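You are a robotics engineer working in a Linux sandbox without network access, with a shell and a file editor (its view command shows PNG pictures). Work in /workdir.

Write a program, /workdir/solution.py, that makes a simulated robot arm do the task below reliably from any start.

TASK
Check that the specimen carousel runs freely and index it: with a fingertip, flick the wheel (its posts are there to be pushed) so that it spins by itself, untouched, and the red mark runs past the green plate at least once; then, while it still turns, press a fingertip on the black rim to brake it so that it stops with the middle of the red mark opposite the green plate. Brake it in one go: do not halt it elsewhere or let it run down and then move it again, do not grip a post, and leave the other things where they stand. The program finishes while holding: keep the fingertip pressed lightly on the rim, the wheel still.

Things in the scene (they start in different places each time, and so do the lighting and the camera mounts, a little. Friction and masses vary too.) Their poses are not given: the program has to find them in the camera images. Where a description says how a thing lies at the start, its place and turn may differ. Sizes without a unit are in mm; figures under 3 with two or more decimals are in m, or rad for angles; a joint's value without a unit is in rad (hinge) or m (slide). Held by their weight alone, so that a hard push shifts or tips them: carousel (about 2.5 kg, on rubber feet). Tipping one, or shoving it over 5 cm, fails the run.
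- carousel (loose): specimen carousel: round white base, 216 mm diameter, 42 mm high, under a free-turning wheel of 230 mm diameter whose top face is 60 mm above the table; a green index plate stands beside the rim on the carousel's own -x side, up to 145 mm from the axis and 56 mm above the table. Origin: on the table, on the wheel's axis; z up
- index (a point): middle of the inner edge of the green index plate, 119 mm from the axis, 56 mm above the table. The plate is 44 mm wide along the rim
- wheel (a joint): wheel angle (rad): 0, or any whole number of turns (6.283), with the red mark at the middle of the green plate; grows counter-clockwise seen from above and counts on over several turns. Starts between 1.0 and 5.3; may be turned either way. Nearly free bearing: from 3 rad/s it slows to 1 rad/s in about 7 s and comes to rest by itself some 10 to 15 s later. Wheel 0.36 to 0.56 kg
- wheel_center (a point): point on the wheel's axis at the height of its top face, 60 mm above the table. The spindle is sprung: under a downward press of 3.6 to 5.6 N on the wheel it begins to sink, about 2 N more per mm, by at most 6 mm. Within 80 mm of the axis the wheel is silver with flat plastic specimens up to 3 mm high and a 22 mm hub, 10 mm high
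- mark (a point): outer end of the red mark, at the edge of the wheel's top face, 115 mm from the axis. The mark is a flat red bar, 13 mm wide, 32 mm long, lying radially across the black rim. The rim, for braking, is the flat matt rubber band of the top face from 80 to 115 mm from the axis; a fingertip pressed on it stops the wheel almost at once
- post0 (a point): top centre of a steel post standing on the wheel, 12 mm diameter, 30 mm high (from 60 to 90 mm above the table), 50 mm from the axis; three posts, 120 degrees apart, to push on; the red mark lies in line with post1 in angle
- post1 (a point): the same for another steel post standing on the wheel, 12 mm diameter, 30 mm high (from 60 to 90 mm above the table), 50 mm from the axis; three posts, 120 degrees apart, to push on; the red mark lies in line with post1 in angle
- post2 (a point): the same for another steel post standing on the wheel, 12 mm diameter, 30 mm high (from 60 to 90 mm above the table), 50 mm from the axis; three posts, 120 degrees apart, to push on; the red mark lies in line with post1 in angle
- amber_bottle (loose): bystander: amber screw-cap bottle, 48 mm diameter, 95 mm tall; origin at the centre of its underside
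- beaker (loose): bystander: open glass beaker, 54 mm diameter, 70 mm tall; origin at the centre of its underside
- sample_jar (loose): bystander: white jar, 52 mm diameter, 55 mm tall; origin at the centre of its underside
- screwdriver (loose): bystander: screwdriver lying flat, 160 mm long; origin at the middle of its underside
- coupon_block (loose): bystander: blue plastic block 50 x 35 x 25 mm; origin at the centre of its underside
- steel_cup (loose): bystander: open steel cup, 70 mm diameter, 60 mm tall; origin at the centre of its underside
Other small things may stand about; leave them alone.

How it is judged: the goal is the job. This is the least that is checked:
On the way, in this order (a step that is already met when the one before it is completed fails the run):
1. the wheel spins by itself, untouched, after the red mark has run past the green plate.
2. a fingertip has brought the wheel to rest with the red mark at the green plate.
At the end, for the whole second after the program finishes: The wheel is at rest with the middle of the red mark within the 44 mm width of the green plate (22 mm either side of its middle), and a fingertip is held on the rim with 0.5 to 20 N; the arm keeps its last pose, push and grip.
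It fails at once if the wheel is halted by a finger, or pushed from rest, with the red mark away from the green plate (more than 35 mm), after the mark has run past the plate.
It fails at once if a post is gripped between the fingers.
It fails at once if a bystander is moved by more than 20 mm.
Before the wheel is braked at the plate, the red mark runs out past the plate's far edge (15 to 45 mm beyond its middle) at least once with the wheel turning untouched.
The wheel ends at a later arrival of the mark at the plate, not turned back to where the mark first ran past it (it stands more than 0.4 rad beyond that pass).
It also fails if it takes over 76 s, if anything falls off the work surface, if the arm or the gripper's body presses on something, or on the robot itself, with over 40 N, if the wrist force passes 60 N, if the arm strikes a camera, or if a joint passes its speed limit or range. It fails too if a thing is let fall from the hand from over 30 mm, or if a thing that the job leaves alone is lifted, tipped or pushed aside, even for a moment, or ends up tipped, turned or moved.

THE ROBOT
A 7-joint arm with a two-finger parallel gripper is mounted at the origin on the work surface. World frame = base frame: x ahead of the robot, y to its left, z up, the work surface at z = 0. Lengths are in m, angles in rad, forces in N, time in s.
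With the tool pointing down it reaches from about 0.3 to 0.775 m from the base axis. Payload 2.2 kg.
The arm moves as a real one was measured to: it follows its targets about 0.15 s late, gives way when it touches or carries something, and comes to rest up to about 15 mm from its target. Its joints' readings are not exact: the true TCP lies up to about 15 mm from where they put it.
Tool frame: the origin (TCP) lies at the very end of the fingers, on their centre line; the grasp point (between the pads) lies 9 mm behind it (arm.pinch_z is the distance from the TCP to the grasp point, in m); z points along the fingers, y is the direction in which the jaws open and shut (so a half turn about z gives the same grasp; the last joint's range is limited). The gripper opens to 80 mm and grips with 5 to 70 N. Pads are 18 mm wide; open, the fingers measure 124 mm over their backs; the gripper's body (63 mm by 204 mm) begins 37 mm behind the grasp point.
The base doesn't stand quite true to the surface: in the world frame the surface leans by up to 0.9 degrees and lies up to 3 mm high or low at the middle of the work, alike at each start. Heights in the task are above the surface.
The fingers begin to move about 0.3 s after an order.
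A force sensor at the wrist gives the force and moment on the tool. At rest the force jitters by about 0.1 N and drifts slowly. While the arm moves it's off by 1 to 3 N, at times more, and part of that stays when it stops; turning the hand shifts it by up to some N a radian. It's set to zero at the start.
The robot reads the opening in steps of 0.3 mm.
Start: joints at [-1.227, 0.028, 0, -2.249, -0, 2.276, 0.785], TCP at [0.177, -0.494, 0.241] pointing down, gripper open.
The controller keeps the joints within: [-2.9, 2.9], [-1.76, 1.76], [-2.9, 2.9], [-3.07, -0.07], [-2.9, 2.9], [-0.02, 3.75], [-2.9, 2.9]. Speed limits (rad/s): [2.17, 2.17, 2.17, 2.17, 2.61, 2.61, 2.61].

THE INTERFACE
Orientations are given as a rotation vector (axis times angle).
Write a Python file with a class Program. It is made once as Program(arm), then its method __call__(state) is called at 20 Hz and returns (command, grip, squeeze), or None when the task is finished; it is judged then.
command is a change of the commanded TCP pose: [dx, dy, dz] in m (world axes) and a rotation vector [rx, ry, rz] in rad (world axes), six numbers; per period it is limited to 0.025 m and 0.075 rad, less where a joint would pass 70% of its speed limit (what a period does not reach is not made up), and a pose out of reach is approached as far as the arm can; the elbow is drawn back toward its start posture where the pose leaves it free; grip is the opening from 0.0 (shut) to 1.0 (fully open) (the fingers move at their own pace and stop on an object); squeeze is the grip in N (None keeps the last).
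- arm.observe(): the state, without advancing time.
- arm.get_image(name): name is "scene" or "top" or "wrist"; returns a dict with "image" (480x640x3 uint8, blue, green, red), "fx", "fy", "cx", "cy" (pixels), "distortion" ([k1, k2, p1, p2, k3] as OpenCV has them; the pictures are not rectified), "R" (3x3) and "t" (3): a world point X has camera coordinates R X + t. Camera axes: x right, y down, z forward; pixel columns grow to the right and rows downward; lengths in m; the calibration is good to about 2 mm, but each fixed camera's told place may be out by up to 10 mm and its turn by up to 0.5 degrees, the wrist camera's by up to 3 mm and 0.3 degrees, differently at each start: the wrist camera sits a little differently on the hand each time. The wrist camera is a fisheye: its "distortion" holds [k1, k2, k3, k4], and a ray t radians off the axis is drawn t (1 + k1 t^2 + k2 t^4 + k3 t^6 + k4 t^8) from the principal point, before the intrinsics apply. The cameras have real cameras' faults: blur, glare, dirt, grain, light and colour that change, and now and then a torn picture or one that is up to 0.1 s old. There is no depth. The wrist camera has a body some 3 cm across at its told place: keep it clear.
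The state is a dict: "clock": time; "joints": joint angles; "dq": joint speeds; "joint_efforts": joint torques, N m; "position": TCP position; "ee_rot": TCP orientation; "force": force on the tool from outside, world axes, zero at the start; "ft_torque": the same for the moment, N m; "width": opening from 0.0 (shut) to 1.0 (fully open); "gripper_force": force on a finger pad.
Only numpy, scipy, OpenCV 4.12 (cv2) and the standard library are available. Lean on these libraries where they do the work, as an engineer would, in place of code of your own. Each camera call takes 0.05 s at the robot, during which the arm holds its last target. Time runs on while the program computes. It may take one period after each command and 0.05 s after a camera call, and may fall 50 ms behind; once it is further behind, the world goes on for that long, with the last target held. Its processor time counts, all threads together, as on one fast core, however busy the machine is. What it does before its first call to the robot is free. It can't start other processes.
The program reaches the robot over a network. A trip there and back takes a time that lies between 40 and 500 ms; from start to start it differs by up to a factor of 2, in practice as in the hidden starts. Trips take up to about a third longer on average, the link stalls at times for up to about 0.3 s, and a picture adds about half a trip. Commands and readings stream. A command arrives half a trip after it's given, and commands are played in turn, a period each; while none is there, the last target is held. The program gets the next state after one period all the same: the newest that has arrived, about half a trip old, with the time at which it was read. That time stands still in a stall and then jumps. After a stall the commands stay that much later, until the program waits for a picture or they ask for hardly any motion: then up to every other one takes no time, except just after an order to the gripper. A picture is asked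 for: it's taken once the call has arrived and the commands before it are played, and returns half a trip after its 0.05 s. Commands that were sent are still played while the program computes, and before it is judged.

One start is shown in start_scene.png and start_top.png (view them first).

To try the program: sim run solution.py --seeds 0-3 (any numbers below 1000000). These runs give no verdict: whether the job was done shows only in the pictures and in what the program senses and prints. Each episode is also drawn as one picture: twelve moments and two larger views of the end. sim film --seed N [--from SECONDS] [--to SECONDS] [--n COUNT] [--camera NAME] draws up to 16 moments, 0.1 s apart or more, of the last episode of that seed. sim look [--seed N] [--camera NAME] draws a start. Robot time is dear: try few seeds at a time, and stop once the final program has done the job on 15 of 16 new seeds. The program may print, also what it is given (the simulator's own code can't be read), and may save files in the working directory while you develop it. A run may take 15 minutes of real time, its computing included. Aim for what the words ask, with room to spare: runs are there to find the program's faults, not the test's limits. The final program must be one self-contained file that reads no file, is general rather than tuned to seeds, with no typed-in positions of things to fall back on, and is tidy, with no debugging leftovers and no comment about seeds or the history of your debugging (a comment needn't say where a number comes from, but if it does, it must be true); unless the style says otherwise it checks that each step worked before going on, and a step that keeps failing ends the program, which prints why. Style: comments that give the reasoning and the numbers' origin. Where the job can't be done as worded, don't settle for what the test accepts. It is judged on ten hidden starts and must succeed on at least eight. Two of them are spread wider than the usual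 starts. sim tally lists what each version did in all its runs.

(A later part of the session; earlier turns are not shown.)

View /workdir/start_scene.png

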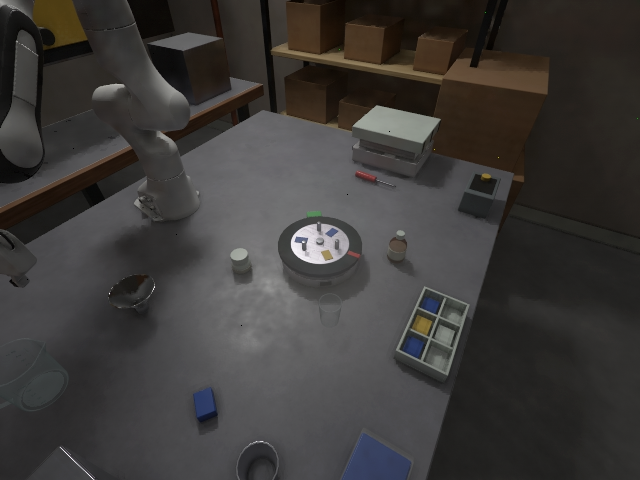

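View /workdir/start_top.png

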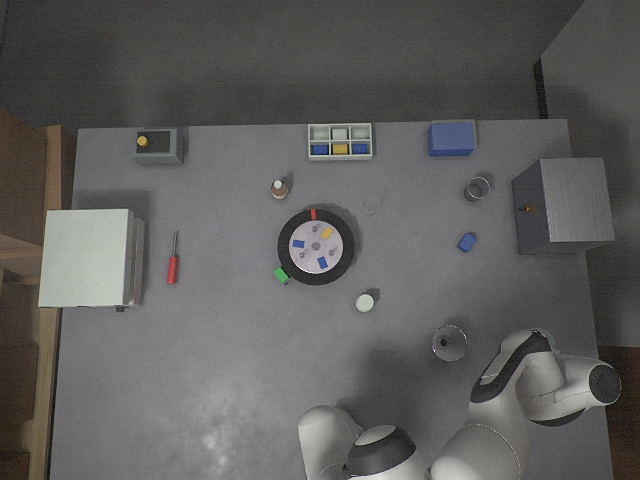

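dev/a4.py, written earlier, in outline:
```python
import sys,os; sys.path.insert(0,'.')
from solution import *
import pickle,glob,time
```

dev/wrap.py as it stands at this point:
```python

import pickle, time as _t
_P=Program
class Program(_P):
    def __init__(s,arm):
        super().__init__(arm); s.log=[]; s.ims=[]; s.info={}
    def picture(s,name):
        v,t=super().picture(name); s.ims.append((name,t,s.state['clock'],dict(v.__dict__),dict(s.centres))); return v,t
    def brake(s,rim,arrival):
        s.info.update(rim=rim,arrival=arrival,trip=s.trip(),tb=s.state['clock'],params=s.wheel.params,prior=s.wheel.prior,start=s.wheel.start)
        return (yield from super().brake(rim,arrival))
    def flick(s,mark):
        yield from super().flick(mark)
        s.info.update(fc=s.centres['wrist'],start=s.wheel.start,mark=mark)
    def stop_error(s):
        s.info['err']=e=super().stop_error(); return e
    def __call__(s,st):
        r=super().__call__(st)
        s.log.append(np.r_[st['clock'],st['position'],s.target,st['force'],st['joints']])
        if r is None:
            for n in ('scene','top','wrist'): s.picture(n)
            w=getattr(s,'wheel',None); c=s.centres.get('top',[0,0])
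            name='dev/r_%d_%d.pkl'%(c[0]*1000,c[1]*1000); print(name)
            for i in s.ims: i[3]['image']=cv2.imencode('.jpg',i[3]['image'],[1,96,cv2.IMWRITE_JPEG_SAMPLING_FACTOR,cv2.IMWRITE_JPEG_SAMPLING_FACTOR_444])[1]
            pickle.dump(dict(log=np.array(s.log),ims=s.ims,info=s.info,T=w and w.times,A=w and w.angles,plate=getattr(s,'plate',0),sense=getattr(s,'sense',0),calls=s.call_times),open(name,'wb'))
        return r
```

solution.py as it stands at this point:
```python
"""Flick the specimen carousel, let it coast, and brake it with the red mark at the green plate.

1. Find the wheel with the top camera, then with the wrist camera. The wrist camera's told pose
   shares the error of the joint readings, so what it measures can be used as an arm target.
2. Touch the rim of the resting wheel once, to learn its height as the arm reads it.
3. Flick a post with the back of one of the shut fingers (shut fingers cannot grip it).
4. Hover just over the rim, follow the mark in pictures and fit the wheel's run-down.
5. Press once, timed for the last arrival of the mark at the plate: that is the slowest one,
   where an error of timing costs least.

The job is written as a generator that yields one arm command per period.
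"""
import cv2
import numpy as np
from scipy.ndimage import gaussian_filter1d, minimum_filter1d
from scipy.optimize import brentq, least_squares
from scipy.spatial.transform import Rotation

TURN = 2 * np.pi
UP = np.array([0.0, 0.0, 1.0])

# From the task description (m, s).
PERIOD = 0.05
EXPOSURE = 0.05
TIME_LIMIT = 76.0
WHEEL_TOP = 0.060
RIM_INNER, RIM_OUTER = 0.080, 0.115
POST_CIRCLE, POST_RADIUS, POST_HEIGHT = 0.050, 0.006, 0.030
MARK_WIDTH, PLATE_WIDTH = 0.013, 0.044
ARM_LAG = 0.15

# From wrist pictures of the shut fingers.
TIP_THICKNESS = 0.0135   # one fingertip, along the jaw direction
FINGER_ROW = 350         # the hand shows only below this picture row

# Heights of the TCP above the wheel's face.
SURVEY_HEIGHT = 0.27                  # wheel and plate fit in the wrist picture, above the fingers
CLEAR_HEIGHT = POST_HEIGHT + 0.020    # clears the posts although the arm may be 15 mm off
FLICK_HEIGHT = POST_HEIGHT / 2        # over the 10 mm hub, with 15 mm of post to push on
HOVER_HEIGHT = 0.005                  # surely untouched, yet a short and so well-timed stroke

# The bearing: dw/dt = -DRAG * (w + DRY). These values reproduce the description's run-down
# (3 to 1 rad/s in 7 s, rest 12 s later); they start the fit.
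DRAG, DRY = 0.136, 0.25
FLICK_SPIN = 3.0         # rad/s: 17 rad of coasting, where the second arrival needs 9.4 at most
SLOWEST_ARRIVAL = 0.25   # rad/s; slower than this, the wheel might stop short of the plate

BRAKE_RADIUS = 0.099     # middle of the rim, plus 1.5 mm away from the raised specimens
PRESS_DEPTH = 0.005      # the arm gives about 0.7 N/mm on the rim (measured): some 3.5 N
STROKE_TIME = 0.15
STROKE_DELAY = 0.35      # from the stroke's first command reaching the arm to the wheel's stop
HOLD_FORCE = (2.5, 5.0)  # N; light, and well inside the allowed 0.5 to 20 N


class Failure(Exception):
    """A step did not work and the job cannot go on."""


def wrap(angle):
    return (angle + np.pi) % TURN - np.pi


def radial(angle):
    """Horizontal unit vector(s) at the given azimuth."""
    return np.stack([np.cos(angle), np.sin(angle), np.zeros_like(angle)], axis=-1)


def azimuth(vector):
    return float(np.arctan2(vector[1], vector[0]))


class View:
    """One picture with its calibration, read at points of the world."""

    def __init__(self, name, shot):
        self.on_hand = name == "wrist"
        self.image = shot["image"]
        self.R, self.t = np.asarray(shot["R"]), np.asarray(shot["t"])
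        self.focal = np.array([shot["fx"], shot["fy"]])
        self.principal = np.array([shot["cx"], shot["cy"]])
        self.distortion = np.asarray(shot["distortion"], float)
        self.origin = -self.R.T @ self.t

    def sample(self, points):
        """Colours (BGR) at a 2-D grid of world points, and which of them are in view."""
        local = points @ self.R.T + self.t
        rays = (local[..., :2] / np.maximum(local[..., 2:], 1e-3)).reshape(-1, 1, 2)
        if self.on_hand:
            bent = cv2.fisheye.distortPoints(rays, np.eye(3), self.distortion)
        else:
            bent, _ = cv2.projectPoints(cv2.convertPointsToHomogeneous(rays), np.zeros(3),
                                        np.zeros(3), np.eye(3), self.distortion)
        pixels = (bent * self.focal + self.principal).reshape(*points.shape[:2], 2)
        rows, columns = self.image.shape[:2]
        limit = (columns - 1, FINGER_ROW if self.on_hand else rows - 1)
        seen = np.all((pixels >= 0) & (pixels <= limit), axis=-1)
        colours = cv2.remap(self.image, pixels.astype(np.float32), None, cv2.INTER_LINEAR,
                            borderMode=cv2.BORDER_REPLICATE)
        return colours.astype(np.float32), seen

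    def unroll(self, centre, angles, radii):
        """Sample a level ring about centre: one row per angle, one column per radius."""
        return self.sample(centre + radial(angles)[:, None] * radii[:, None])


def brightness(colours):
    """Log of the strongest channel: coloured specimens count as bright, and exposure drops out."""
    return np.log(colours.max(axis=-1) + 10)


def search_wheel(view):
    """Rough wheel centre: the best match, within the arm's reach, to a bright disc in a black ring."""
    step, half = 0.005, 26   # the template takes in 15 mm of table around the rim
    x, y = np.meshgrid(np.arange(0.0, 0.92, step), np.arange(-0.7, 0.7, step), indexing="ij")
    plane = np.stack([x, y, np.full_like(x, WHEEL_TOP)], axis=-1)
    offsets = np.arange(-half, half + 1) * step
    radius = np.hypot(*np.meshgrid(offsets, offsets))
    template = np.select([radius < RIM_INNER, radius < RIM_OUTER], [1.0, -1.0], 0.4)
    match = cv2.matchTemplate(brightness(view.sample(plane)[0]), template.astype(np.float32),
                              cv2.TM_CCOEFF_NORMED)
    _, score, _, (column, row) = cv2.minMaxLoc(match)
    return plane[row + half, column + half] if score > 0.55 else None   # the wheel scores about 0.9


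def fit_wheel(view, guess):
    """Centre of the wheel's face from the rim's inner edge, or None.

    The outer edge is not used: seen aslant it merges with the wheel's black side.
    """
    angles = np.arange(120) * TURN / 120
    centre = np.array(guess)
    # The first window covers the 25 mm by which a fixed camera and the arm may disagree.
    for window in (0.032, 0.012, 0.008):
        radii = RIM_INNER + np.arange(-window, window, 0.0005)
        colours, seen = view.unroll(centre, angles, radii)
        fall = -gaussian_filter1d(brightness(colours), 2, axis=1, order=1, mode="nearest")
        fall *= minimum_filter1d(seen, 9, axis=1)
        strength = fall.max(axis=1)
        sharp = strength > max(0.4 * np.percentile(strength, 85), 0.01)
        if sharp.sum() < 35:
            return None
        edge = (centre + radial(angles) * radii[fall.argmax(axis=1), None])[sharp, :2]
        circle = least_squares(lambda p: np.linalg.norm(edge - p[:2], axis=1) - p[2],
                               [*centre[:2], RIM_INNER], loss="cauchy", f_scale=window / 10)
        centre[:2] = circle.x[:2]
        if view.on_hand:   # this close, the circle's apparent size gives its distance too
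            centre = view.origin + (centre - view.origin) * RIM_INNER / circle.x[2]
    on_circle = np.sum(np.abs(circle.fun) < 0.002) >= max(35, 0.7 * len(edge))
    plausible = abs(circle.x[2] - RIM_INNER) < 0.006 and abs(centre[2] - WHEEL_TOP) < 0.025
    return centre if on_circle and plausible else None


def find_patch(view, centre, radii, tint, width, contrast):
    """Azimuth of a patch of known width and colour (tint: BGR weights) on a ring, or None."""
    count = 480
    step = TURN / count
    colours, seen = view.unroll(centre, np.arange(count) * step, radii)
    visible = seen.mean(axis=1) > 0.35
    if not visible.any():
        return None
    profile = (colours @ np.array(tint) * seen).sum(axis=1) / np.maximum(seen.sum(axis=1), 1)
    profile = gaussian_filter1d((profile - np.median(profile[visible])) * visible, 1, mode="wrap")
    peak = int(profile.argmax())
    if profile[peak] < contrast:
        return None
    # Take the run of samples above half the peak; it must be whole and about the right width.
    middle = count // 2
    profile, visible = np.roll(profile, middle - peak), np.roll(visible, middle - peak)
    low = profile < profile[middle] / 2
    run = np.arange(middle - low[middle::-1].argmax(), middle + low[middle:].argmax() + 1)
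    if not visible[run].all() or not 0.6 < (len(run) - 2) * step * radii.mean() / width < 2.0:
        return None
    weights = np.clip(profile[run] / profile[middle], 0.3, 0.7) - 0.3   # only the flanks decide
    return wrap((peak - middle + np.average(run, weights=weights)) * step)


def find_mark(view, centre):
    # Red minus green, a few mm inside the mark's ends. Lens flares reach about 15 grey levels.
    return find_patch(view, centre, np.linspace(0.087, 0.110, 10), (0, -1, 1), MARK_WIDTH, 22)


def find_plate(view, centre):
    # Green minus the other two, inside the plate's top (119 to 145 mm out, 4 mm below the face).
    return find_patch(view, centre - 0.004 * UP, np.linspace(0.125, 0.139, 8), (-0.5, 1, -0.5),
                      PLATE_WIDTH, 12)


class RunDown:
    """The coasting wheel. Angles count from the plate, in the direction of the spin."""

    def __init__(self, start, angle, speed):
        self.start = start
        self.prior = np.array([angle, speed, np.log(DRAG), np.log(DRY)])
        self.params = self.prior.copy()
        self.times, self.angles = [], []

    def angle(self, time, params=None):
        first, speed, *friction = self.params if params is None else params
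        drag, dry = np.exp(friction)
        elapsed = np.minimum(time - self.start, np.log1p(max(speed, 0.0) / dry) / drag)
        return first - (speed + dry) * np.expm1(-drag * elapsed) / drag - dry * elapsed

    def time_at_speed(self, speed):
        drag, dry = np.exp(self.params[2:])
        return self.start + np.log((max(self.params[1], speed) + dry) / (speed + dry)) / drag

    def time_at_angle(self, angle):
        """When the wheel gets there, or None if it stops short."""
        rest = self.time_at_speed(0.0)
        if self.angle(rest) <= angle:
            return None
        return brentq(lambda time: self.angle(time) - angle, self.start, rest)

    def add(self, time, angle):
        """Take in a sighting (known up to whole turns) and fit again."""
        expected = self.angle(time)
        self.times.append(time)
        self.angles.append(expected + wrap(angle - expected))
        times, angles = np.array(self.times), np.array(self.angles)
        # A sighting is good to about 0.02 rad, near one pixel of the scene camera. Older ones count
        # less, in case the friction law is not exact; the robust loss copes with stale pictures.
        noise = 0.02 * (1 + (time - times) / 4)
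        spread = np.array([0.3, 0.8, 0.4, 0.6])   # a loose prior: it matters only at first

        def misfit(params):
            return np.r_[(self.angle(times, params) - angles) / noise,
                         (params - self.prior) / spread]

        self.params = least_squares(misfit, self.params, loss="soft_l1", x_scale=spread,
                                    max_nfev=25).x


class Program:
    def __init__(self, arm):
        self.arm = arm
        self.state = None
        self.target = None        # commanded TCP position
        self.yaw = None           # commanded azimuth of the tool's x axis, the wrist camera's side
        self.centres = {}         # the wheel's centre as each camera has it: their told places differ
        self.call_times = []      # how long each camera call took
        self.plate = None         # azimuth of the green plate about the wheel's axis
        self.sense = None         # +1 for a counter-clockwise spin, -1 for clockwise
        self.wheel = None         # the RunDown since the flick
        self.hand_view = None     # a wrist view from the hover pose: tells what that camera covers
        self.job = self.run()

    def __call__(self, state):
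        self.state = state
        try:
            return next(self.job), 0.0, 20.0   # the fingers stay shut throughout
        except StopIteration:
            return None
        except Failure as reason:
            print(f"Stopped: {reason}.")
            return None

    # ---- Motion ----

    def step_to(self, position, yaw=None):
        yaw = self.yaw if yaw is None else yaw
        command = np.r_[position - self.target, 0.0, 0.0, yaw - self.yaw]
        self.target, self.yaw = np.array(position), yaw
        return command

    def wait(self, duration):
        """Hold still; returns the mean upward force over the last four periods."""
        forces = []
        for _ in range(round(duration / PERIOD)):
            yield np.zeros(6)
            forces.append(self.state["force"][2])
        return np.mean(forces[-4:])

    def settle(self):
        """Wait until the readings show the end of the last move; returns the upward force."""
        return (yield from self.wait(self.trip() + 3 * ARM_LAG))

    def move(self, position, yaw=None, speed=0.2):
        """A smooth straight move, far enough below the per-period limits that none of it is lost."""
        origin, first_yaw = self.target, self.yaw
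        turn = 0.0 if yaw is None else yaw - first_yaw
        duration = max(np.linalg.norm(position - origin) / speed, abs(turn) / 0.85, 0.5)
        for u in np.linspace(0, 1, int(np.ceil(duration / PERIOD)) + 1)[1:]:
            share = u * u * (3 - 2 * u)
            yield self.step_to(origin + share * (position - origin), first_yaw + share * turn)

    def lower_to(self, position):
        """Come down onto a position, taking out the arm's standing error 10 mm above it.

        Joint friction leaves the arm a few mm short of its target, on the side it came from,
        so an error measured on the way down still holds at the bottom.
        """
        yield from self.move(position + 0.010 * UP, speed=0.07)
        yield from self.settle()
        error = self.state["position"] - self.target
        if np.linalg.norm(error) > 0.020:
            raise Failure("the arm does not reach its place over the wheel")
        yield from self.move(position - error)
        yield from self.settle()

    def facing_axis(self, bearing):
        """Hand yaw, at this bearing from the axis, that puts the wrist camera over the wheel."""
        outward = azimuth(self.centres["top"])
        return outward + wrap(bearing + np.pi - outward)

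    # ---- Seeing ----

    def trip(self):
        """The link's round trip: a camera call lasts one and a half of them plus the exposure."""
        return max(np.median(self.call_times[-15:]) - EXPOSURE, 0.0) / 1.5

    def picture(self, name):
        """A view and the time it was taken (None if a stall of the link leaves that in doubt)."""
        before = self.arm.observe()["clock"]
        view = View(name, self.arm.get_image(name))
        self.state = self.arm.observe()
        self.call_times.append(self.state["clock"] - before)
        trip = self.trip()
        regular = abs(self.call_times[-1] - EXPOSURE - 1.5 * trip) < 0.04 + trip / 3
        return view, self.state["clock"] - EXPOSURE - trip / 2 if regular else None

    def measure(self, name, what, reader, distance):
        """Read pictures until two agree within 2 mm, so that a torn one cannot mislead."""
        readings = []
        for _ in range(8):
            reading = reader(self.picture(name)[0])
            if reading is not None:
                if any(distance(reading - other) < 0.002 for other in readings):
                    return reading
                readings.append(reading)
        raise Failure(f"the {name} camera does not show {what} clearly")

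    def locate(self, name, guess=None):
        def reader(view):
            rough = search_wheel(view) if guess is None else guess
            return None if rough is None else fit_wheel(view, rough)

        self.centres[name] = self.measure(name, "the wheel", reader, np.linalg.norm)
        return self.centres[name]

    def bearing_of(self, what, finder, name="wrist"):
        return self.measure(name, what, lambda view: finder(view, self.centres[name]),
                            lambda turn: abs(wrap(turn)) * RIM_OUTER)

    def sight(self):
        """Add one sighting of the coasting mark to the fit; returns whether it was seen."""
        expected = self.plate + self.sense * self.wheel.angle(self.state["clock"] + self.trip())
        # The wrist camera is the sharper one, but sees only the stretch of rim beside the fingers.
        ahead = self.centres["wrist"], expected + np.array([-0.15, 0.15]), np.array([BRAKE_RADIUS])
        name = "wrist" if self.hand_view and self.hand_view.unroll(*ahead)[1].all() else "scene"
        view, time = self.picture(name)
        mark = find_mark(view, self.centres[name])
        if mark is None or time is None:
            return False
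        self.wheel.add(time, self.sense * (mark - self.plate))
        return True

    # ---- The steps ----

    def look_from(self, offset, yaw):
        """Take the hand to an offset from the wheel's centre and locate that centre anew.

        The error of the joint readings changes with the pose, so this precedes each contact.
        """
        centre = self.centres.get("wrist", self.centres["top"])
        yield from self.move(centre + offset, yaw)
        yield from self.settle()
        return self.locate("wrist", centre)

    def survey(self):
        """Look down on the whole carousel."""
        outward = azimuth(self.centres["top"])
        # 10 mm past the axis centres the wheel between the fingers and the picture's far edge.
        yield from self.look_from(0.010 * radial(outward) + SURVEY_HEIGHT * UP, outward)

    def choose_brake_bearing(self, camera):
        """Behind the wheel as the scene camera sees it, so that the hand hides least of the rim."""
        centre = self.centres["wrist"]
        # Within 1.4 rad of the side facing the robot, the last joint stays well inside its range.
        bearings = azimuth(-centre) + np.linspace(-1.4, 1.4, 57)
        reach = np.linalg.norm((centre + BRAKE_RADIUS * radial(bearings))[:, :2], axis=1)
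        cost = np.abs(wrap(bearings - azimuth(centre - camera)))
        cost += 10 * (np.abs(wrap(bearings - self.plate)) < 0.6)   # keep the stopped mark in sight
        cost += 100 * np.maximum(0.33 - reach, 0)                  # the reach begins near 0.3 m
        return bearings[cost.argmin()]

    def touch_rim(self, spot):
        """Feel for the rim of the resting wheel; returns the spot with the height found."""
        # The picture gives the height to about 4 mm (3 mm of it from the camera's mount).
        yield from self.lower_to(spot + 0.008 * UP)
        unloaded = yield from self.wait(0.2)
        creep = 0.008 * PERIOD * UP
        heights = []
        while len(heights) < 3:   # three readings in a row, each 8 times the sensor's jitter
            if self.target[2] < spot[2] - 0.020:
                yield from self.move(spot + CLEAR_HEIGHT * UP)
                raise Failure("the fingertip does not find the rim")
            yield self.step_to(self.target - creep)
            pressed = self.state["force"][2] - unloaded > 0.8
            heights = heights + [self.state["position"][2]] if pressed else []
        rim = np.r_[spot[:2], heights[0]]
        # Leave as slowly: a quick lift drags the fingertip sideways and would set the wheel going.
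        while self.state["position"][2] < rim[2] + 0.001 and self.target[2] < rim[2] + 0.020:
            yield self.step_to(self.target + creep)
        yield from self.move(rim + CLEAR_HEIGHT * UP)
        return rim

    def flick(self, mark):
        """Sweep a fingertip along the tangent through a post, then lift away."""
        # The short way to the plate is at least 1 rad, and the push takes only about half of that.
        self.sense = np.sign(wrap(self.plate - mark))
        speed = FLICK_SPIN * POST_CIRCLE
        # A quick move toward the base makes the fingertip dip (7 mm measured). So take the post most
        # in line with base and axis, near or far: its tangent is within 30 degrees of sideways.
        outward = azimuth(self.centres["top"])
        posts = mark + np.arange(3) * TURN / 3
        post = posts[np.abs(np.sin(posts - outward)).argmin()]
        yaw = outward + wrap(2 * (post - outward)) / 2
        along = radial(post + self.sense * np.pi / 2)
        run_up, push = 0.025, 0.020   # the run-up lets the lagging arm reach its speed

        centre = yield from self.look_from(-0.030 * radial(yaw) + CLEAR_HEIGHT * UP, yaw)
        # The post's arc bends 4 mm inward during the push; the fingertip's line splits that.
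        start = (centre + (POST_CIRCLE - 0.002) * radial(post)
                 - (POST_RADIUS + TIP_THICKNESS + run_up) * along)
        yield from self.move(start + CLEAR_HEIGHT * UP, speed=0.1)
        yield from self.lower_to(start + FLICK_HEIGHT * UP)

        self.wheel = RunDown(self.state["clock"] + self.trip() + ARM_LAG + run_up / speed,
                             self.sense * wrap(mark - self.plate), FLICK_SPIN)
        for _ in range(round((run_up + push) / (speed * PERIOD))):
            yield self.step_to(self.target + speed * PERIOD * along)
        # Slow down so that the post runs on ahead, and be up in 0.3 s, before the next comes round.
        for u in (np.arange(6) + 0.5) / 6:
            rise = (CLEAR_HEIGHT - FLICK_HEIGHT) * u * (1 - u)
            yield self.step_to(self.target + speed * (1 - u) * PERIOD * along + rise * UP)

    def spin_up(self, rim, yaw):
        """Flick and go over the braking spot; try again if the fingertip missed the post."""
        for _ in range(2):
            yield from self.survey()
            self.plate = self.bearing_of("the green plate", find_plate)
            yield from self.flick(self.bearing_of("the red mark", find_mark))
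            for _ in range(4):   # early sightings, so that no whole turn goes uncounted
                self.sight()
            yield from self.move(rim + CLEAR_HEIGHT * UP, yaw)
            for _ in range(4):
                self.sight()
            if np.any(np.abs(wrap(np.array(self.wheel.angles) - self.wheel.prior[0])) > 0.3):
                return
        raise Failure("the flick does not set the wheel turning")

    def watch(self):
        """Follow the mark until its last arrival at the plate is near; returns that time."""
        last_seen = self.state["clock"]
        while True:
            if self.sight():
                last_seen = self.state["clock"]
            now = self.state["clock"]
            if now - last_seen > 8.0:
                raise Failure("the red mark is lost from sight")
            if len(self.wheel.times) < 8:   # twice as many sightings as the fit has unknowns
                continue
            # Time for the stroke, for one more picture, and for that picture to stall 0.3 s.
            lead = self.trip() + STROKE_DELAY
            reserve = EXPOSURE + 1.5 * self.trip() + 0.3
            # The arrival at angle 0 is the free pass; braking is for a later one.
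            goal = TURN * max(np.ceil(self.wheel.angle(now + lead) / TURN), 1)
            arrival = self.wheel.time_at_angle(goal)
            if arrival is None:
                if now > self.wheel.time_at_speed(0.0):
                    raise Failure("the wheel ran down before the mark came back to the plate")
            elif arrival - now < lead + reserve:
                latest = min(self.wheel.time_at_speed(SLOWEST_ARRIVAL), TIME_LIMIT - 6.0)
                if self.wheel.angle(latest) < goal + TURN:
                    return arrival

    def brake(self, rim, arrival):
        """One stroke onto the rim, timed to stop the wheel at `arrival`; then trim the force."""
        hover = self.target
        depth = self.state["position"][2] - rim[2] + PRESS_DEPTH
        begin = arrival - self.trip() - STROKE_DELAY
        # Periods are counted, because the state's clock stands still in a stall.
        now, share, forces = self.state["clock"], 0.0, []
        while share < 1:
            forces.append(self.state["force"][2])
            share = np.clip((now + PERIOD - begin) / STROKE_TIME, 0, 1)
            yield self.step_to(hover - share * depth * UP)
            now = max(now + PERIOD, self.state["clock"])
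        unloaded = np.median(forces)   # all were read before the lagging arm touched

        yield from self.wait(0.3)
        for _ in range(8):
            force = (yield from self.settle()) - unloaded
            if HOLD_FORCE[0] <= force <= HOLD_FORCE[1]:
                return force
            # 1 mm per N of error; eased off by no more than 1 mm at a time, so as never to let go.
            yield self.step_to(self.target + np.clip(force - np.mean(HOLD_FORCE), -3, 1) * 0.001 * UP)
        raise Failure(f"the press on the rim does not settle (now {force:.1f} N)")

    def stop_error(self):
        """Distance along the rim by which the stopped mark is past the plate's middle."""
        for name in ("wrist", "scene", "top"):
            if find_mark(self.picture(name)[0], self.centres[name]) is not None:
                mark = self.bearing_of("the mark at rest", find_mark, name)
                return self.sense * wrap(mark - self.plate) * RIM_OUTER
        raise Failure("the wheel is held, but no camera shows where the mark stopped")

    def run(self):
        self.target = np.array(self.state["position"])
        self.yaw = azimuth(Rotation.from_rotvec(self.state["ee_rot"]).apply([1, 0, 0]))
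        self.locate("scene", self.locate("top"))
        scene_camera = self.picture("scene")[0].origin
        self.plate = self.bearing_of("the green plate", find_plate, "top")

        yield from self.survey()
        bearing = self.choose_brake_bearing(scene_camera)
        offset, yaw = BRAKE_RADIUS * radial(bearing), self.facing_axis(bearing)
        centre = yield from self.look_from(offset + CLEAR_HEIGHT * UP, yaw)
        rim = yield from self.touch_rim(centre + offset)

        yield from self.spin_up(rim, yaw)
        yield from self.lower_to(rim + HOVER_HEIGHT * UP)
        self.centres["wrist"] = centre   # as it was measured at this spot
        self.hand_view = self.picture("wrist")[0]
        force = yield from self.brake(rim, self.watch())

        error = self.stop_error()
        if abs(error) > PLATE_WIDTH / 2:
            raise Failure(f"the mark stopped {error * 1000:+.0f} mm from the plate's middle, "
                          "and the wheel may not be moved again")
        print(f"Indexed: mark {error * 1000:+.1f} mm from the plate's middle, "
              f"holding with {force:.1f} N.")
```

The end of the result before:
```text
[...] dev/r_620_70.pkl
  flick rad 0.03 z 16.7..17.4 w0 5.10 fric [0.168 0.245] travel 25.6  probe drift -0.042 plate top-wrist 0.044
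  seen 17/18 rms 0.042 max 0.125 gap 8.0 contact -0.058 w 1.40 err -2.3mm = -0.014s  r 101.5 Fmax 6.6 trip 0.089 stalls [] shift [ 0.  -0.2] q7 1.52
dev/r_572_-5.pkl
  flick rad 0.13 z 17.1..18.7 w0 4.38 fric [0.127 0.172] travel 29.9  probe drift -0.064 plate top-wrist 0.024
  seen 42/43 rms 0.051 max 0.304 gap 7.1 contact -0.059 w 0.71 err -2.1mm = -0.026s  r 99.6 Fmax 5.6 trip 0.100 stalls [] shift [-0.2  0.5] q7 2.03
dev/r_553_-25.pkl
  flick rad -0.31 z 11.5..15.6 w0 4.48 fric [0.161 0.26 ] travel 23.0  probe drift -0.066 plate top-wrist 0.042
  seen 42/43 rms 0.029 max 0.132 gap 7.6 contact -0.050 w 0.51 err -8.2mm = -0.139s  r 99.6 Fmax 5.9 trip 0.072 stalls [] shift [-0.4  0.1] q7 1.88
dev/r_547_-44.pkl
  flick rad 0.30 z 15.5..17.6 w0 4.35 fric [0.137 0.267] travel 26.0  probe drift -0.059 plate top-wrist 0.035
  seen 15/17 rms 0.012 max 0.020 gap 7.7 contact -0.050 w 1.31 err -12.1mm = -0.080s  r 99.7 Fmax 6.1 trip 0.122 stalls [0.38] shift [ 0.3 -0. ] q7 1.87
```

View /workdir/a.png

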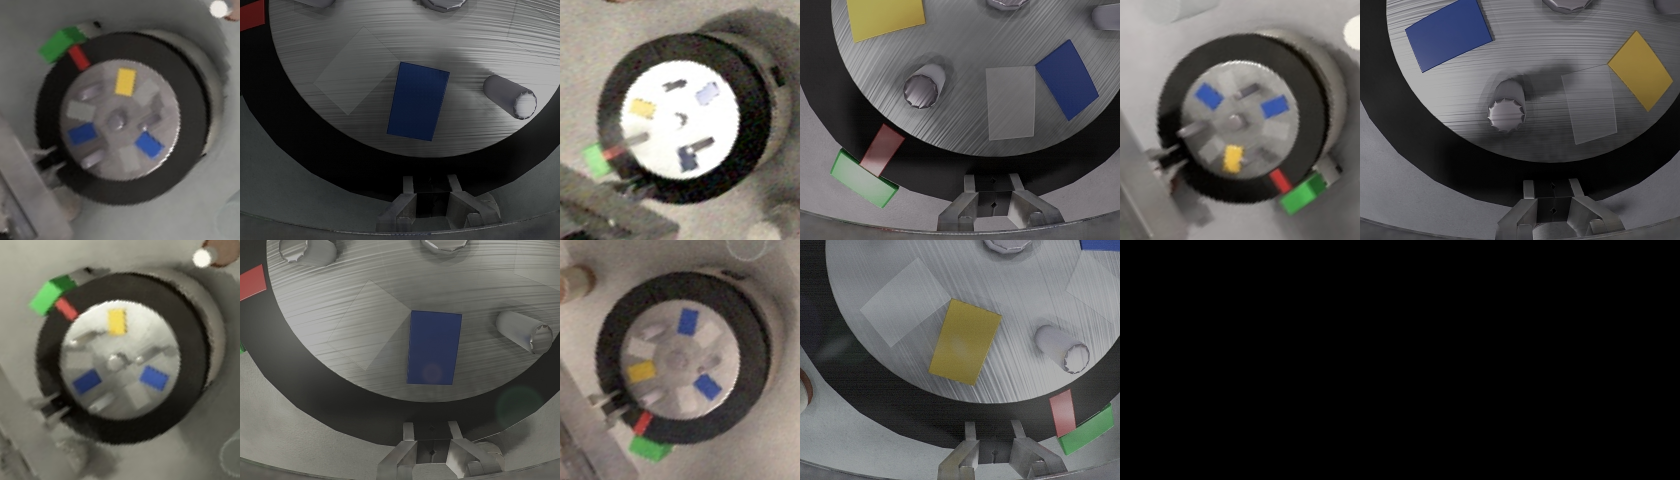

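```bash
cd /workdir; cat > dev/a5.py <<'E'
from a4 import *
fm=lambda x:'  -   ' if x is None else '%6.3f'%x
for f in sorted(glob.glob('dev/r_*.pkl'),key=os.path.getmtime)[-int(sys.argv[1]):]:
    D=pickle.load(open(f,'rb')); I=D['info']; L=D['log']; print(f,'sense',D['sense'],'plate',D['plate'])
    cs=D['ims'][-1][4]; last=None
    for n,t,c,d,_ in D['ims']:
        if I['start']<c<=I['tb']: continue
        if last and last[0]==n and c-last[1]<.5: last=(n,c); continue
        last=(n,c)
        v=mk(d); cc=fit_wheel(v,cs[n])
        if cc is not None: print('  ',n.ljust(5),'%.1f'%c,(cc*1e3).round(1),fm(find_mark(v,cc)),fm(find_plate(v,cc)),'| fixed centre',fm(find_mark(v,cs[n])))
    w=RunDown(I['start'],0,0); w.params=I['params']; nm={i[1]:i[0] for i in D['ims']}
    print(' '.join('%s%+.0f'%(nm[t][0],1e3*(a-w.angle(t))) for t,a in zip(D['T'],D['A'])))
    F=L[(L[:,0]>I['start']-.2)&(L[:,0]<I['start']+.6)]
    print((np.linalg.norm(np.diff(F[:,1:3],axis=0),axis=1)*2e4).round(), np.linalg.norm(F[:,7:9]-F[0,7:9],axis=1).round(1),((F[:,3]-I['fc'][2])*1e3).round())
    B=L[(L[:,0]>I['arrival']-.2)&(L[:,0]<I['arrival']+.5)]
    print((B[:,0]-I['arrival']).round(2),B[:,9].round(1))
E
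python3 dev/a5.py 5
```

```text
dev/r_602_-48.pkl sense 1.0 plate 0.733962408754703
   top   0.1 [602.4 -48.6  60. ] -1.915  0.764 | fixed centre -1.915
   scene 0.5 [602.3 -42.9  60. ] -1.914  0.714 | fixed centre -1.914
   top   1.0 [602.4 -48.5  60. ] -1.914  0.764 | fixed centre -1.915
   wrist 5.1 [612.2 -62.3  66.3] -1.938  0.738 | fixed centre -1.926
   wrist 7.2 [613.  -56.7  66. ]   -     0.754 | fixed centre   -   
   wrist 15.1 [612.4 -61.8  66.6] -1.963  0.735 | fixed centre -1.951
   wrist 17.8 [614.4 -57.6  65.1] -1.962   -    | fixed centre -1.944
   wrist 29.8 [613.2 -54.8  65.3]  0.572   -    | fixed centre  0.590
   scene 30.3 [602.1 -42.9  60. ]  0.578  0.693 | fixed centre  0.579
   top   30.5 [602.4 -48.2  60. ]  0.570  0.752 | fixed centre  0.573
   wrist 30.7 [613.2 -54.8  65.3]  0.572   -    | fixed centre  0.590
s-135 s+18 s+14 s+9 s+8 s+7 s+1 s-8 s+9 s-10 s-24 s-5 s+1 s+3 s+19
[ 30. 103. 144. 176. 151. 183. 160. 147.] [0.  0.6 0.9 0.9 0.8 4.6 0.7 1.7 1. ] [16. 16. 16. 15. 15. 14. 13. 13. 15.]
[-0.15 -0.09 -0.04 -0.    0.05  0.11  0.15  0.21  0.26  0.31  0.36  0.41  0.46] [0.9 0.5 4.2 5.9 6.2 5.8 5.3 4.6 4.6 4.5 4.7 4.7 4.6]
dev/r_620_70.pkl sense -1.0 plate 1.9695919327496618
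   top   0.1 [620.4  70.8  60. ] -3.045  2.014 | fixed centre -3.046
   scene 0.6 [621.3  68.6  60. ] -3.042  2.020 | fixed centre -3.041
   top   1.1 [620.4  70.8  60. ] -3.046  2.014 | fixed centre -3.046
   wrist 5.8 [627.8  57.5  66. ] -3.074  1.970 | fixed centre -3.032
   wrist 7.9 [626.8  61.5  66. ] -3.072   -    | fixed centre -3.072
   wrist 16.0 [627.9  58.2  66.4] -3.088  1.970 | fixed centre -3.053
   wrist 18.8 [628.1  62.5  65.3]   -     1.977 | fixed centre   -   
   wrist 32.7 [626.6  63.3  65.7]  1.995   -    | fixed centre  1.989
   scene 33.3 [621.2  68.5  60. ]  2.026  2.018 | fixed centre  2.027
   top   33.4 [620.4  70.5  60. ]   -      -    | fixed centre   -   
   wrist 33.6 [626.5  63.3  65.6]  1.995   -    | fixed centre  1.989
s-47 s+17 s+22 s-14 s+5 s+24 s-125 s+25 s+7 s+3 s-10 s-1 s+0 s+2 s-2 s-90 w+50
[ 93. 143. 176. 178. 157. 168. 162.] [0.  1.1 1.1 0.9 6.5 1.1 2.  3.7] [17. 17. 17. 17. 17. 17. 17. 19.]
[-0.19 -0.14 -0.09 -0.04  0.01  0.06  0.11  0.16  0.21  0.26  0.31  0.36  0.41  0.46] [0.7 0.8 0.2 3.  6.2 6.5 6.6 5.8 6.1 6.  6.2 6.1 6.2 6.1]
dev/r_572_-5.pkl sense -1.0 plate -2.569721754506631
   top   0.1 [572.7  -5.1  60. ] -1.135 -2.546 | fixed centre -1.136
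   scene 0.6 [571.9  -0.5  60. ] -1.140 -2.513 | fixed centre -1.141
   top   1.2 [572.7  -5.1  60. ] -1.136 -2.545 | fixed centre -1.136
   wrist 5.4 [572.6 -10.7  68.2] -1.169 -2.570 | fixed centre -1.192
   wrist 7.6 [572.9  -5.4  68.6]   -      -    | fixed centre   -   
   wrist 16.2 [572.9 -10.1  68.6] -1.200 -2.570 | fixed centre -1.218
   wrist 19.1 [574.1  -6.2  67.8] -1.193   -    | fixed centre -1.182
   wrist 36.0 [572.9  -3.5  68. ]   -      -    | fixed centre   -   
   scene 36.2 [571.8   0.   60. ] -2.546 -2.499 | fixed centre -2.551
   top   37.0 [572.8  -5.1  60. ] -2.547 -2.541 | fixed centre -2.547
   wrist 37.2 [572.9  -3.5  67.9]   -      -    | fixed centre   -   
s+49 s+31 s-34 s-304 s+8 s-24 s+3 s+1 w+10 w-19 s+2 s+5 s+6 s+11 s+18 s+25 s+12 s+25 s+6 s+13 s+9 w-40 s+6 s+1 s+13 w-77 w-22 w-28 w+5 s+7 s-5 s+2 s-0 s+0 s-43 s-7 s+3 s-3 s+7 s+7 s+6 s+2
[ 81. 129. 165. 177. 147. 166. 169.] [0.  0.3 1.2 1.9 2.1 1.2 2.1 2.5] [17. 17. 18. 18. 18. 18. 19. 20.]
[-0.2  -0.15 -0.1  -0.05  0.    0.05  0.1   0.15  0.2   0.25  0.3   0.35  0.4   0.45] [0.4 0.8 0.3 2.2 4.4 5.4 5.5 4.8 4.5 4.4 4.5 4.3 4.4 4.5]
dev/r_553_-25.pkl sense 1.0 plate 0.8785172282576861
   top   0.1 [554.1 -25.3  60. ] -1.789  0.921 | fixed centre -1.787
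   scene 0.5 [540.2 -20.7  60. ] -1.796  0.876 | fixed centre -1.796
   top   1.0 [554.  -25.3  60. ] -1.791  0.921 | fixed centre -1.791
   wrist 4.9 [541.6 -40.6  67.1] -1.826  0.879 | fixed centre -1.816
   wrist 7.0 [542.6 -32.9  67. ]   -     0.895 | fixed centre   -   
   wrist 15.1 [542.1 -40.2  67.2] -1.853  0.879 | fixed centre -1.838
   wrist 17.7 [543.9 -36.3  66.3] -1.846   -    | fixed centre -1.821
   wrist 34.3 [542.8 -31.1  66.8]  0.796   -    | fixed centre  0.807
   scene 34.8 [539.9 -20.7  60. ]  0.805  0.878 | fixed centre  0.809
   top   34.9 [553.9 -25.8  60. ]  0.806  0.922 | fixed centre  0.803
   wrist 35.1 [542.8 -31.1  66.9]  0.796   -    | fixed centre  0.807
s-12 s-9 s-3 s-7 s+11 s+12 s+13 s+12 w-4 w-3 w-132 w-8 s+10 s-2 s+18 s+4 w-96 w-41 s+4 s+14 s+14 s+12 s+10 s+9 s+8 s+6 s+5 s+5 s+4 s+4 s+4 s+5 s-61 s-0 s+0 s-32 s+1 s+2 s+2 s+2 s+1 s+3
[ 54. 104. 141. 165. 163. 145. 159. 148.] [0.  0.5 0.6 0.1 1.3 2.5 1.4 1.8 2.2] [16. 16. 15. 15. 14. 12. 12. 11. 14.]
[-0.18 -0.13 -0.08 -0.03  0.02  0.07  0.12  0.17  0.22  0.27  0.32  0.37  0.42  0.47] [0.7 1.2 0.5 3.1 5.8 6.  5.8 5.4 5.1 5.  5.1 5.2 5.  5.1]
dev/r_547_-44.pkl sense 1.0 plate 2.713885988927589
   top   0.2 [547.3 -44.1  60. ]  1.711  2.749 | fixed centre  1.710
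   scene 0.6 [548.7 -36.   60. ]  1.712  2.766 | fixed centre  1.711
   top   1.3 [547.3 -44.2  60. ]  1.709  2.749 | fixed centre  1.708
   wrist 5.3 [549.7 -54.   69.5]  1.681  2.713 | fixed centre  1.694
   wrist 7.6 [550.5 -48.3  69.5]  1.694  2.671 | fixed centre  1.694
   wrist 16.4 [550.1 -53.3  69.8]  1.651  2.714 | fixed centre  1.659
   wrist 19.7 [551.4 -49.1  68.7]  1.658   -    | fixed centre  1.647
   wrist 31.9 [550.8 -46.5  68.9]   -      -    | fixed centre   -   
   scene 32.2 [548.9 -35.8  60. ]  2.612  2.777 | fixed centre  2.610
   top   33.1 [547.6 -43.9  60. ]   -      -    | fixed centre   -   
   wrist 33.3 [550.8 -46.5  68.9]   -      -    | fixed centre   -   
s+19 s-20 s-11 s+5 s+9 s-17 s+9 s-12 s-5 s+14 s+15 s-1 s-1 w-6 w-0
[ 57. 110. 148. 170. 160. 147. 167.] [0.  0.2 0.8 1.4 1.3 3.4 1.8 1.8] [16. 16. 16. 17. 17. 18. 18. 18.]
[-0.16 -0.11 -0.06 -0.01  0.04  0.09  0.14  0.19  0.24  0.29  0.34  0.39  0.44  0.49] [ 0.5  0.8 -0.   4.5  5.7  6.1  5.5  5.2  5.   5.1  4.9  4.9  4.9  5. ]
```

```bash
cd /workdir; python3 - <<'E'
s=open('solution.py').read()
def rep(a,b):
    global s
    assert s.count(a)==1,a
    s=s.replace(a,b)
a=s.index("FLICK_SPIN = 3.0"); b=s.index("\n\nclass Failure")
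s=s[:a]+'''FLICK_SPEED = 0.125      # m/s of the fingertip
FLICK_SPIN = 3.7         # rad/s expected: the post bounces off at about 1.5 times that speed (measured).
                         # Good for some 20 rad of coasting; the second arrival needs 9.4 at most.
SLOWEST_ARRIVAL = 0.45   # rad/s; leaves 1.4 rad of coasting in hand for a forecast made a lap ahead

BRAKE_RADIUS = 0.098     # about the middle of the rim
STROKE_SPEED = 0.085     # m/s; a height error of 1 mm then costs only 12 ms
STROKE_LAG = 0.205       # s from a command at rim height reaching the arm to the touch (measured)
GIVE = 0.001             # m the target sinks below the rim per N of press (measured)
SIDESLIP = 0.8           # m the pressed fingertip yields away from the base per m of that (measured)
HOLD_FORCE = 4.5         # N; light, yet more than the 3 N by which the force sensor may be off
'''+s[b:]
a=s.index("        # A sighting is good"); b=s.index("\n\nclass Program")
s=s[:a]+'''        # Sightings scatter by about 0.012 rad (measured). Older ones count less, in case the
        # friction law is not exact.
        noise = 0.012 * (1 + (time - times) / 4)
        spread = np.array([0.3, 0.8, 0.3, 0.3])   # a loose prior: it matters only at first

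        def misfit(params):
            return np.r_[(self.angle(times, params) - angles) / noise,
                         (params - self.prior) / spread]

        # The first loss converges from afar; the second all but ignores stale and torn pictures.
        for loss in ("soft_l1", "cauchy"):
            self.params = least_squares(misfit, self.params, loss=loss, x_scale=spread,
                                        ftol=1e-4, max_nfev=25).x
'''+s[b:]
rep("self.plate = None         # azimuth of the green plate about the wheel's axis","self.plates = {}          # likewise the plate's azimuth about that centre")
rep('''        self.call_times = []      # how long each camera call took
''','')
rep('''        self.sense = None ''','''        self.call_times = []      # how long each camera call took
        self.sense = None ''')
rep('''        expected = self.plate + self.sense * self.wheel.angle(self.state["clock"] + self.trip())
''','''        turned = self.wheel.angle(self.state["clock"] + self.trip())
        expected = self.plates["wrist"] + self.sense * turned
''')
rep("self.sense * (mark - self.plate))","self.sense * (mark - self.plates[name]))")
rep("wrap(bearings - self.plate)) < 0.6)   # keep the stopped mark in sight","wrap(bearings - self.plates[\"wrist\"])) < 0.6)   # leave the plate in sight")
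rep("0.33 - reach, 0)                  #","0.33 - reach, 0)   #")
rep('''        self.sense = np.sign(wrap(self.plate - mark))
        speed = FLICK_SPIN * POST_CIRCLE
''','''        to_plate = wrap(self.plates["wrist"] - mark)
        self.sense = np.sign(to_plate)
''')
rep("at least 1 rad, and the push takes only about half of that.","at least 1 rad; the fingertip lets go before that.")
rep("0.025, 0.020 ","0.025, 0.018 ")
rep("bends 4 mm inward","bends 3 to 4 mm inward")
rep('''ARM_LAG + run_up / speed,
                             self.sense * wrap(mark - self.plate), FLICK_SPIN)
        for _ in range(round((run_up + push) / (speed * PERIOD))):
            yield self.step_to(self.target + speed * PERIOD * along)''','''ARM_LAG + run_up / FLICK_SPEED,
                             -abs(to_plate), FLICK_SPIN)
        stride = FLICK_SPEED * PERIOD
        for _ in range(round((run_up + push) / stride)):
            yield self.step_to(self.target + stride * along)''')
rep("speed * (1 - u) * PERIOD * along","stride * (1 - u) * along")
rep('''            self.plate = self.bearing_of("the green plate", find_plate)
''','')
rep("lead = self.trip() + STROKE_DELAY","lead = self.stroke_lead(rim)")
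rep("    def watch(self):",'''    def stroke_lead(self, rim):
        """Time, on the state's clock, from starting the braking stroke to touching the rim."""
        return self.trip() + (self.state["position"][2] - rim[2]) / STROKE_SPEED + STROKE_LAG

    def watch(self, rim):''')
rep('''braking is for a later one.
            goal = TURN * max(np.ceil(self.wheel.angle(now + lead) / TURN), 1)''','''braking is for a later one. An arrival can
            # still be used if the stroke would land 0.1 rad late, half of what the plate allows.
            goal = TURN * max(np.ceil((self.wheel.angle(now + lead) - 0.1) / TURN), 1)''')
a=s.index("        hover = self.target\n"); b=s.index("        raise Failure(f\"the press on")
s=s[:a]+'''        hover, gap = self.target, self.state["position"][2] - rim[2]
        begin = arrival - self.stroke_lead(rim)
        # Below the rim the target leans toward the base, or the yielding arm would drag the wheel.
        press = -UP - SIDESLIP * radial(azimuth(rim))
        length = gap + HOLD_FORCE * GIVE
        # Periods are counted, because the state's clock stands still in a stall.
        now, travel, forces = self.state["clock"], 0.0, []
        while travel < length:
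            forces.append(self.state["force"][2])
            travel = np.clip((now + PERIOD - begin) * STROKE_SPEED, 0, length)
            yield self.step_to(hover - min(travel, gap) * UP + max(travel - gap, 0) * press)
            now = max(now + PERIOD, self.state["clock"])
        unloaded = np.median(forces)   # all were read before the lagging arm touched

        for _ in range(8):
            force = (yield from self.settle()) - unloaded
            if abs(force - HOLD_FORCE) < 1.5:
                return force
            # Ease off by no more than 1 N at a time, so as never to let go.
            yield self.step_to(self.target + np.clip(HOLD_FORCE - force, -1, 3) * GIVE * press)
'''+s[b:]
rep("wrap(mark - self.plate) * RIM_OUTER","wrap(mark - self.plates[name]) * RIM_OUTER")
rep('''    def choose_brake_bearing(self, camera):''','''    def find_carousel(self):
        """Give each camera its own centre and plate azimuth.

        The cameras disagree in yaw by about 0.03 rad (measured), and the fixed ones see the plate's
        green sides too. So the angle from the resting mark to the plate is read once, from straight
        above, and added to the mark as each camera sees it.
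        """
        self.locate("scene", self.locate("top"))
        marks = {name: self.bearing_of("the red mark", find_mark, name) for name in ("top", "scene")}
        yield from self.survey()
        marks["wrist"] = self.bearing_of("the red mark", find_mark)
        to_plate = self.bearing_of("the green plate", find_plate) - marks["wrist"]
        self.plates = {name: wrap(mark + to_plate) for name, mark in marks.items()}

    def choose_brake_bearing(self):''')
rep('''        centre = self.centres["wrist"]
        # Within''','''        centre, camera = self.centres["wrist"], self.picture("scene")[0].origin
        # Within''')
a=s.index('''        self.locate("scene", self.locate("top"))
        scene_camera'''); b=s.index("        offset, yaw = BRAKE")
s=s[:a]+'''        yield from self.find_carousel()

        bearing = self.choose_brake_bearing()
'''+s[b:]
rep('''        self.centres["wrist"] = centre   # as it was measured at this spot
''','''        self.locate("wrist", centre)
''')
rep("self.watch())","self.watch(rim))")
rep('''        print(f"Indexed: mark {error * 1000:+.1f} mm from the plate's middle, "
              f"holding with {force:.1f} N.")''','''        print(f"The wheel ran freely for {(self.wheel.angles[-1] - self.wheel.prior[0]) / TURN:.1f} "
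              f"turns. Mark {error * 1000:+.1f} mm from the plate's middle, held with {force:.1f} N.")''')
open('solution.py','w').write(s)
E
sed -i "s/plate=getattr(s,'plate',0)/plate=s.plates.get('top',0)/" dev/wrap.py
cat solution.py dev/wrap.py > dev/logged.py; sim run dev/logged.py --seeds 7-11; python3 dev/a4.py 5
```

View /workdir/a.png

```text
seed 7: ran (39.58 s, 0.16 s of it while the program computed)
  peaks (forces smoothed over 0.04 s; joint_speed as a share of its limit): {'wrist_N': 5.55, 'joint_speed': 0.55}
  printed:
    The wheel ran freely for 3.3 turns. Mark +1.7 mm from the plate's middle, held with 5.4 N.
    dev/r_506_202.pkl
seed 8: ran (40.5 s, 0.16 s of it while the program computed)
  peaks (forces smoothed over 0.04 s; joint_speed as a share of its limit): {'wrist_N': 5.53, 'joint_speed': 0.53}
  printed:
    The wheel ran freely for 3.2 turns. Mark -1.4 mm from the plate's middle, held with 5.4 N.
    dev/r_553_186.pkl
seed 9: ran (31.87 s, 0.15 s of it while the program computed)
  peaks (forces smoothed over 0.04 s; joint_speed as a share of its limit): {'wrist_N': 7.15, 'joint_speed': 0.6}
  printed:
    The wheel ran freely for 2.2 turns. Mark -4.9 mm from the plate's middle, held with 5.9 N.
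    dev/r_535_-84.pkl
seed 10: ran (39.23 s, 0.16 s of it while the program computed)
  peaks (forces smoothed over 0.04 s; joint_speed as a share of its limit): {'wrist_N': 6.48, 'joint_speed': 0.47}
  printed:
    The wheel ran freely for 3.4 turns. Mark -4.4 mm from the plate's middle, held with 5.7 N.
    dev/r_550_-163.pkl
seed 11: ran (33.17 s, 0.11 s of it while the program computed)
  peaks (forces smoothed over 0.04 s; joint_speed as a share of its limit): {'wrist_N': 6.4, 'joint_speed': 0.55}
  printed:
    The wheel ran freely for 2.2 turns. Mark +14.7 mm from the plate's middle, held with 5.7 N.
    dev/r_562_-63.pkl
seed 7 drawn, picture: /workdir/pics/film_15_7.png
seed 8 drawn, picture: /workdir/pics/film_15_8.png
seed 9 drawn, picture: /workdir/pics/film_15_9.png
seed 10 drawn, picture: /workdir/pics/film_15_10.png
seed 11 drawn, picture: /workdir/pics/film_15_11.png
5 run
dev/r_535_-84.pkl
  flick rad -0.36 z 12.6..17.5 w0 3.80 fric [0.162 0.249] travel 19.2  probe drift -0.049 plate top-wrist -0.004
  seen 16/20 rms 0.019 max 0.051 gap 7.5 contact +0.004 w 1.13 err -4.9mm = -0.038s  r 98.6 Fmax 6.8 trip 0.072 stalls [] shift [ 0.3 -0.3] q7 1.70
dev/r_506_202.pkl
  flick rad -0.38 z 12.9..17.7 w0 3.72 fric [0.13  0.291] travel 22.7  probe drift -0.062 plate top-wrist 0.020
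  seen 35/40 rms 0.016 max 0.079 gap 6.4 contact -0.004 w 0.49 err 1.7mm = +0.030s  r 98.1 Fmax 5.8 trip 0.094 stalls [] shift [ 0.3 -0.5] q7 2.29
dev/r_553_186.pkl
  flick rad 0.25 z 17.1..18.8 w0 3.64 fric [0.135 0.265] travel 21.6  probe drift -0.062 plate top-wrist -0.023
  seen 39/42 rms 0.023 max 0.109 gap 6.3 contact -0.005 w 0.41 err -1.4mm = -0.031s  r 98.2 Fmax 5.9 trip 0.094 stalls [] shift [ 0.5 -0.5] q7 2.37
dev/r_550_-163.pkl
  flick rad 0.19 z 15.6..16.9 w0 3.70 fric [0.124 0.256] travel 24.2  probe drift -0.042 plate top-wrist 0.006
  seen 40/44 rms 0.023 max 0.094 gap 7.7 contact -0.001 w 0.58 err -4.4mm = -0.066s  r 99.7 Fmax 6.8 trip 0.100 stalls [0.27] shift [ 0.4 -0.3] q7 1.46
dev/r_562_-63.pkl
  flick rad -0.05 z 15.6..15.6 w0 3.79 fric [0.166 0.257] travel 18.7  probe drift -0.063 plate top-wrist -0.004
  seen 9/12 rms 0.032 max 0.097 gap 7.8 contact +0.002 w 1.19 err 14.7mm = +0.107s  r 99.2 Fmax 6.8 trip 0.106 stalls [] shift [-0.1 -0.1] q7 1.87
```

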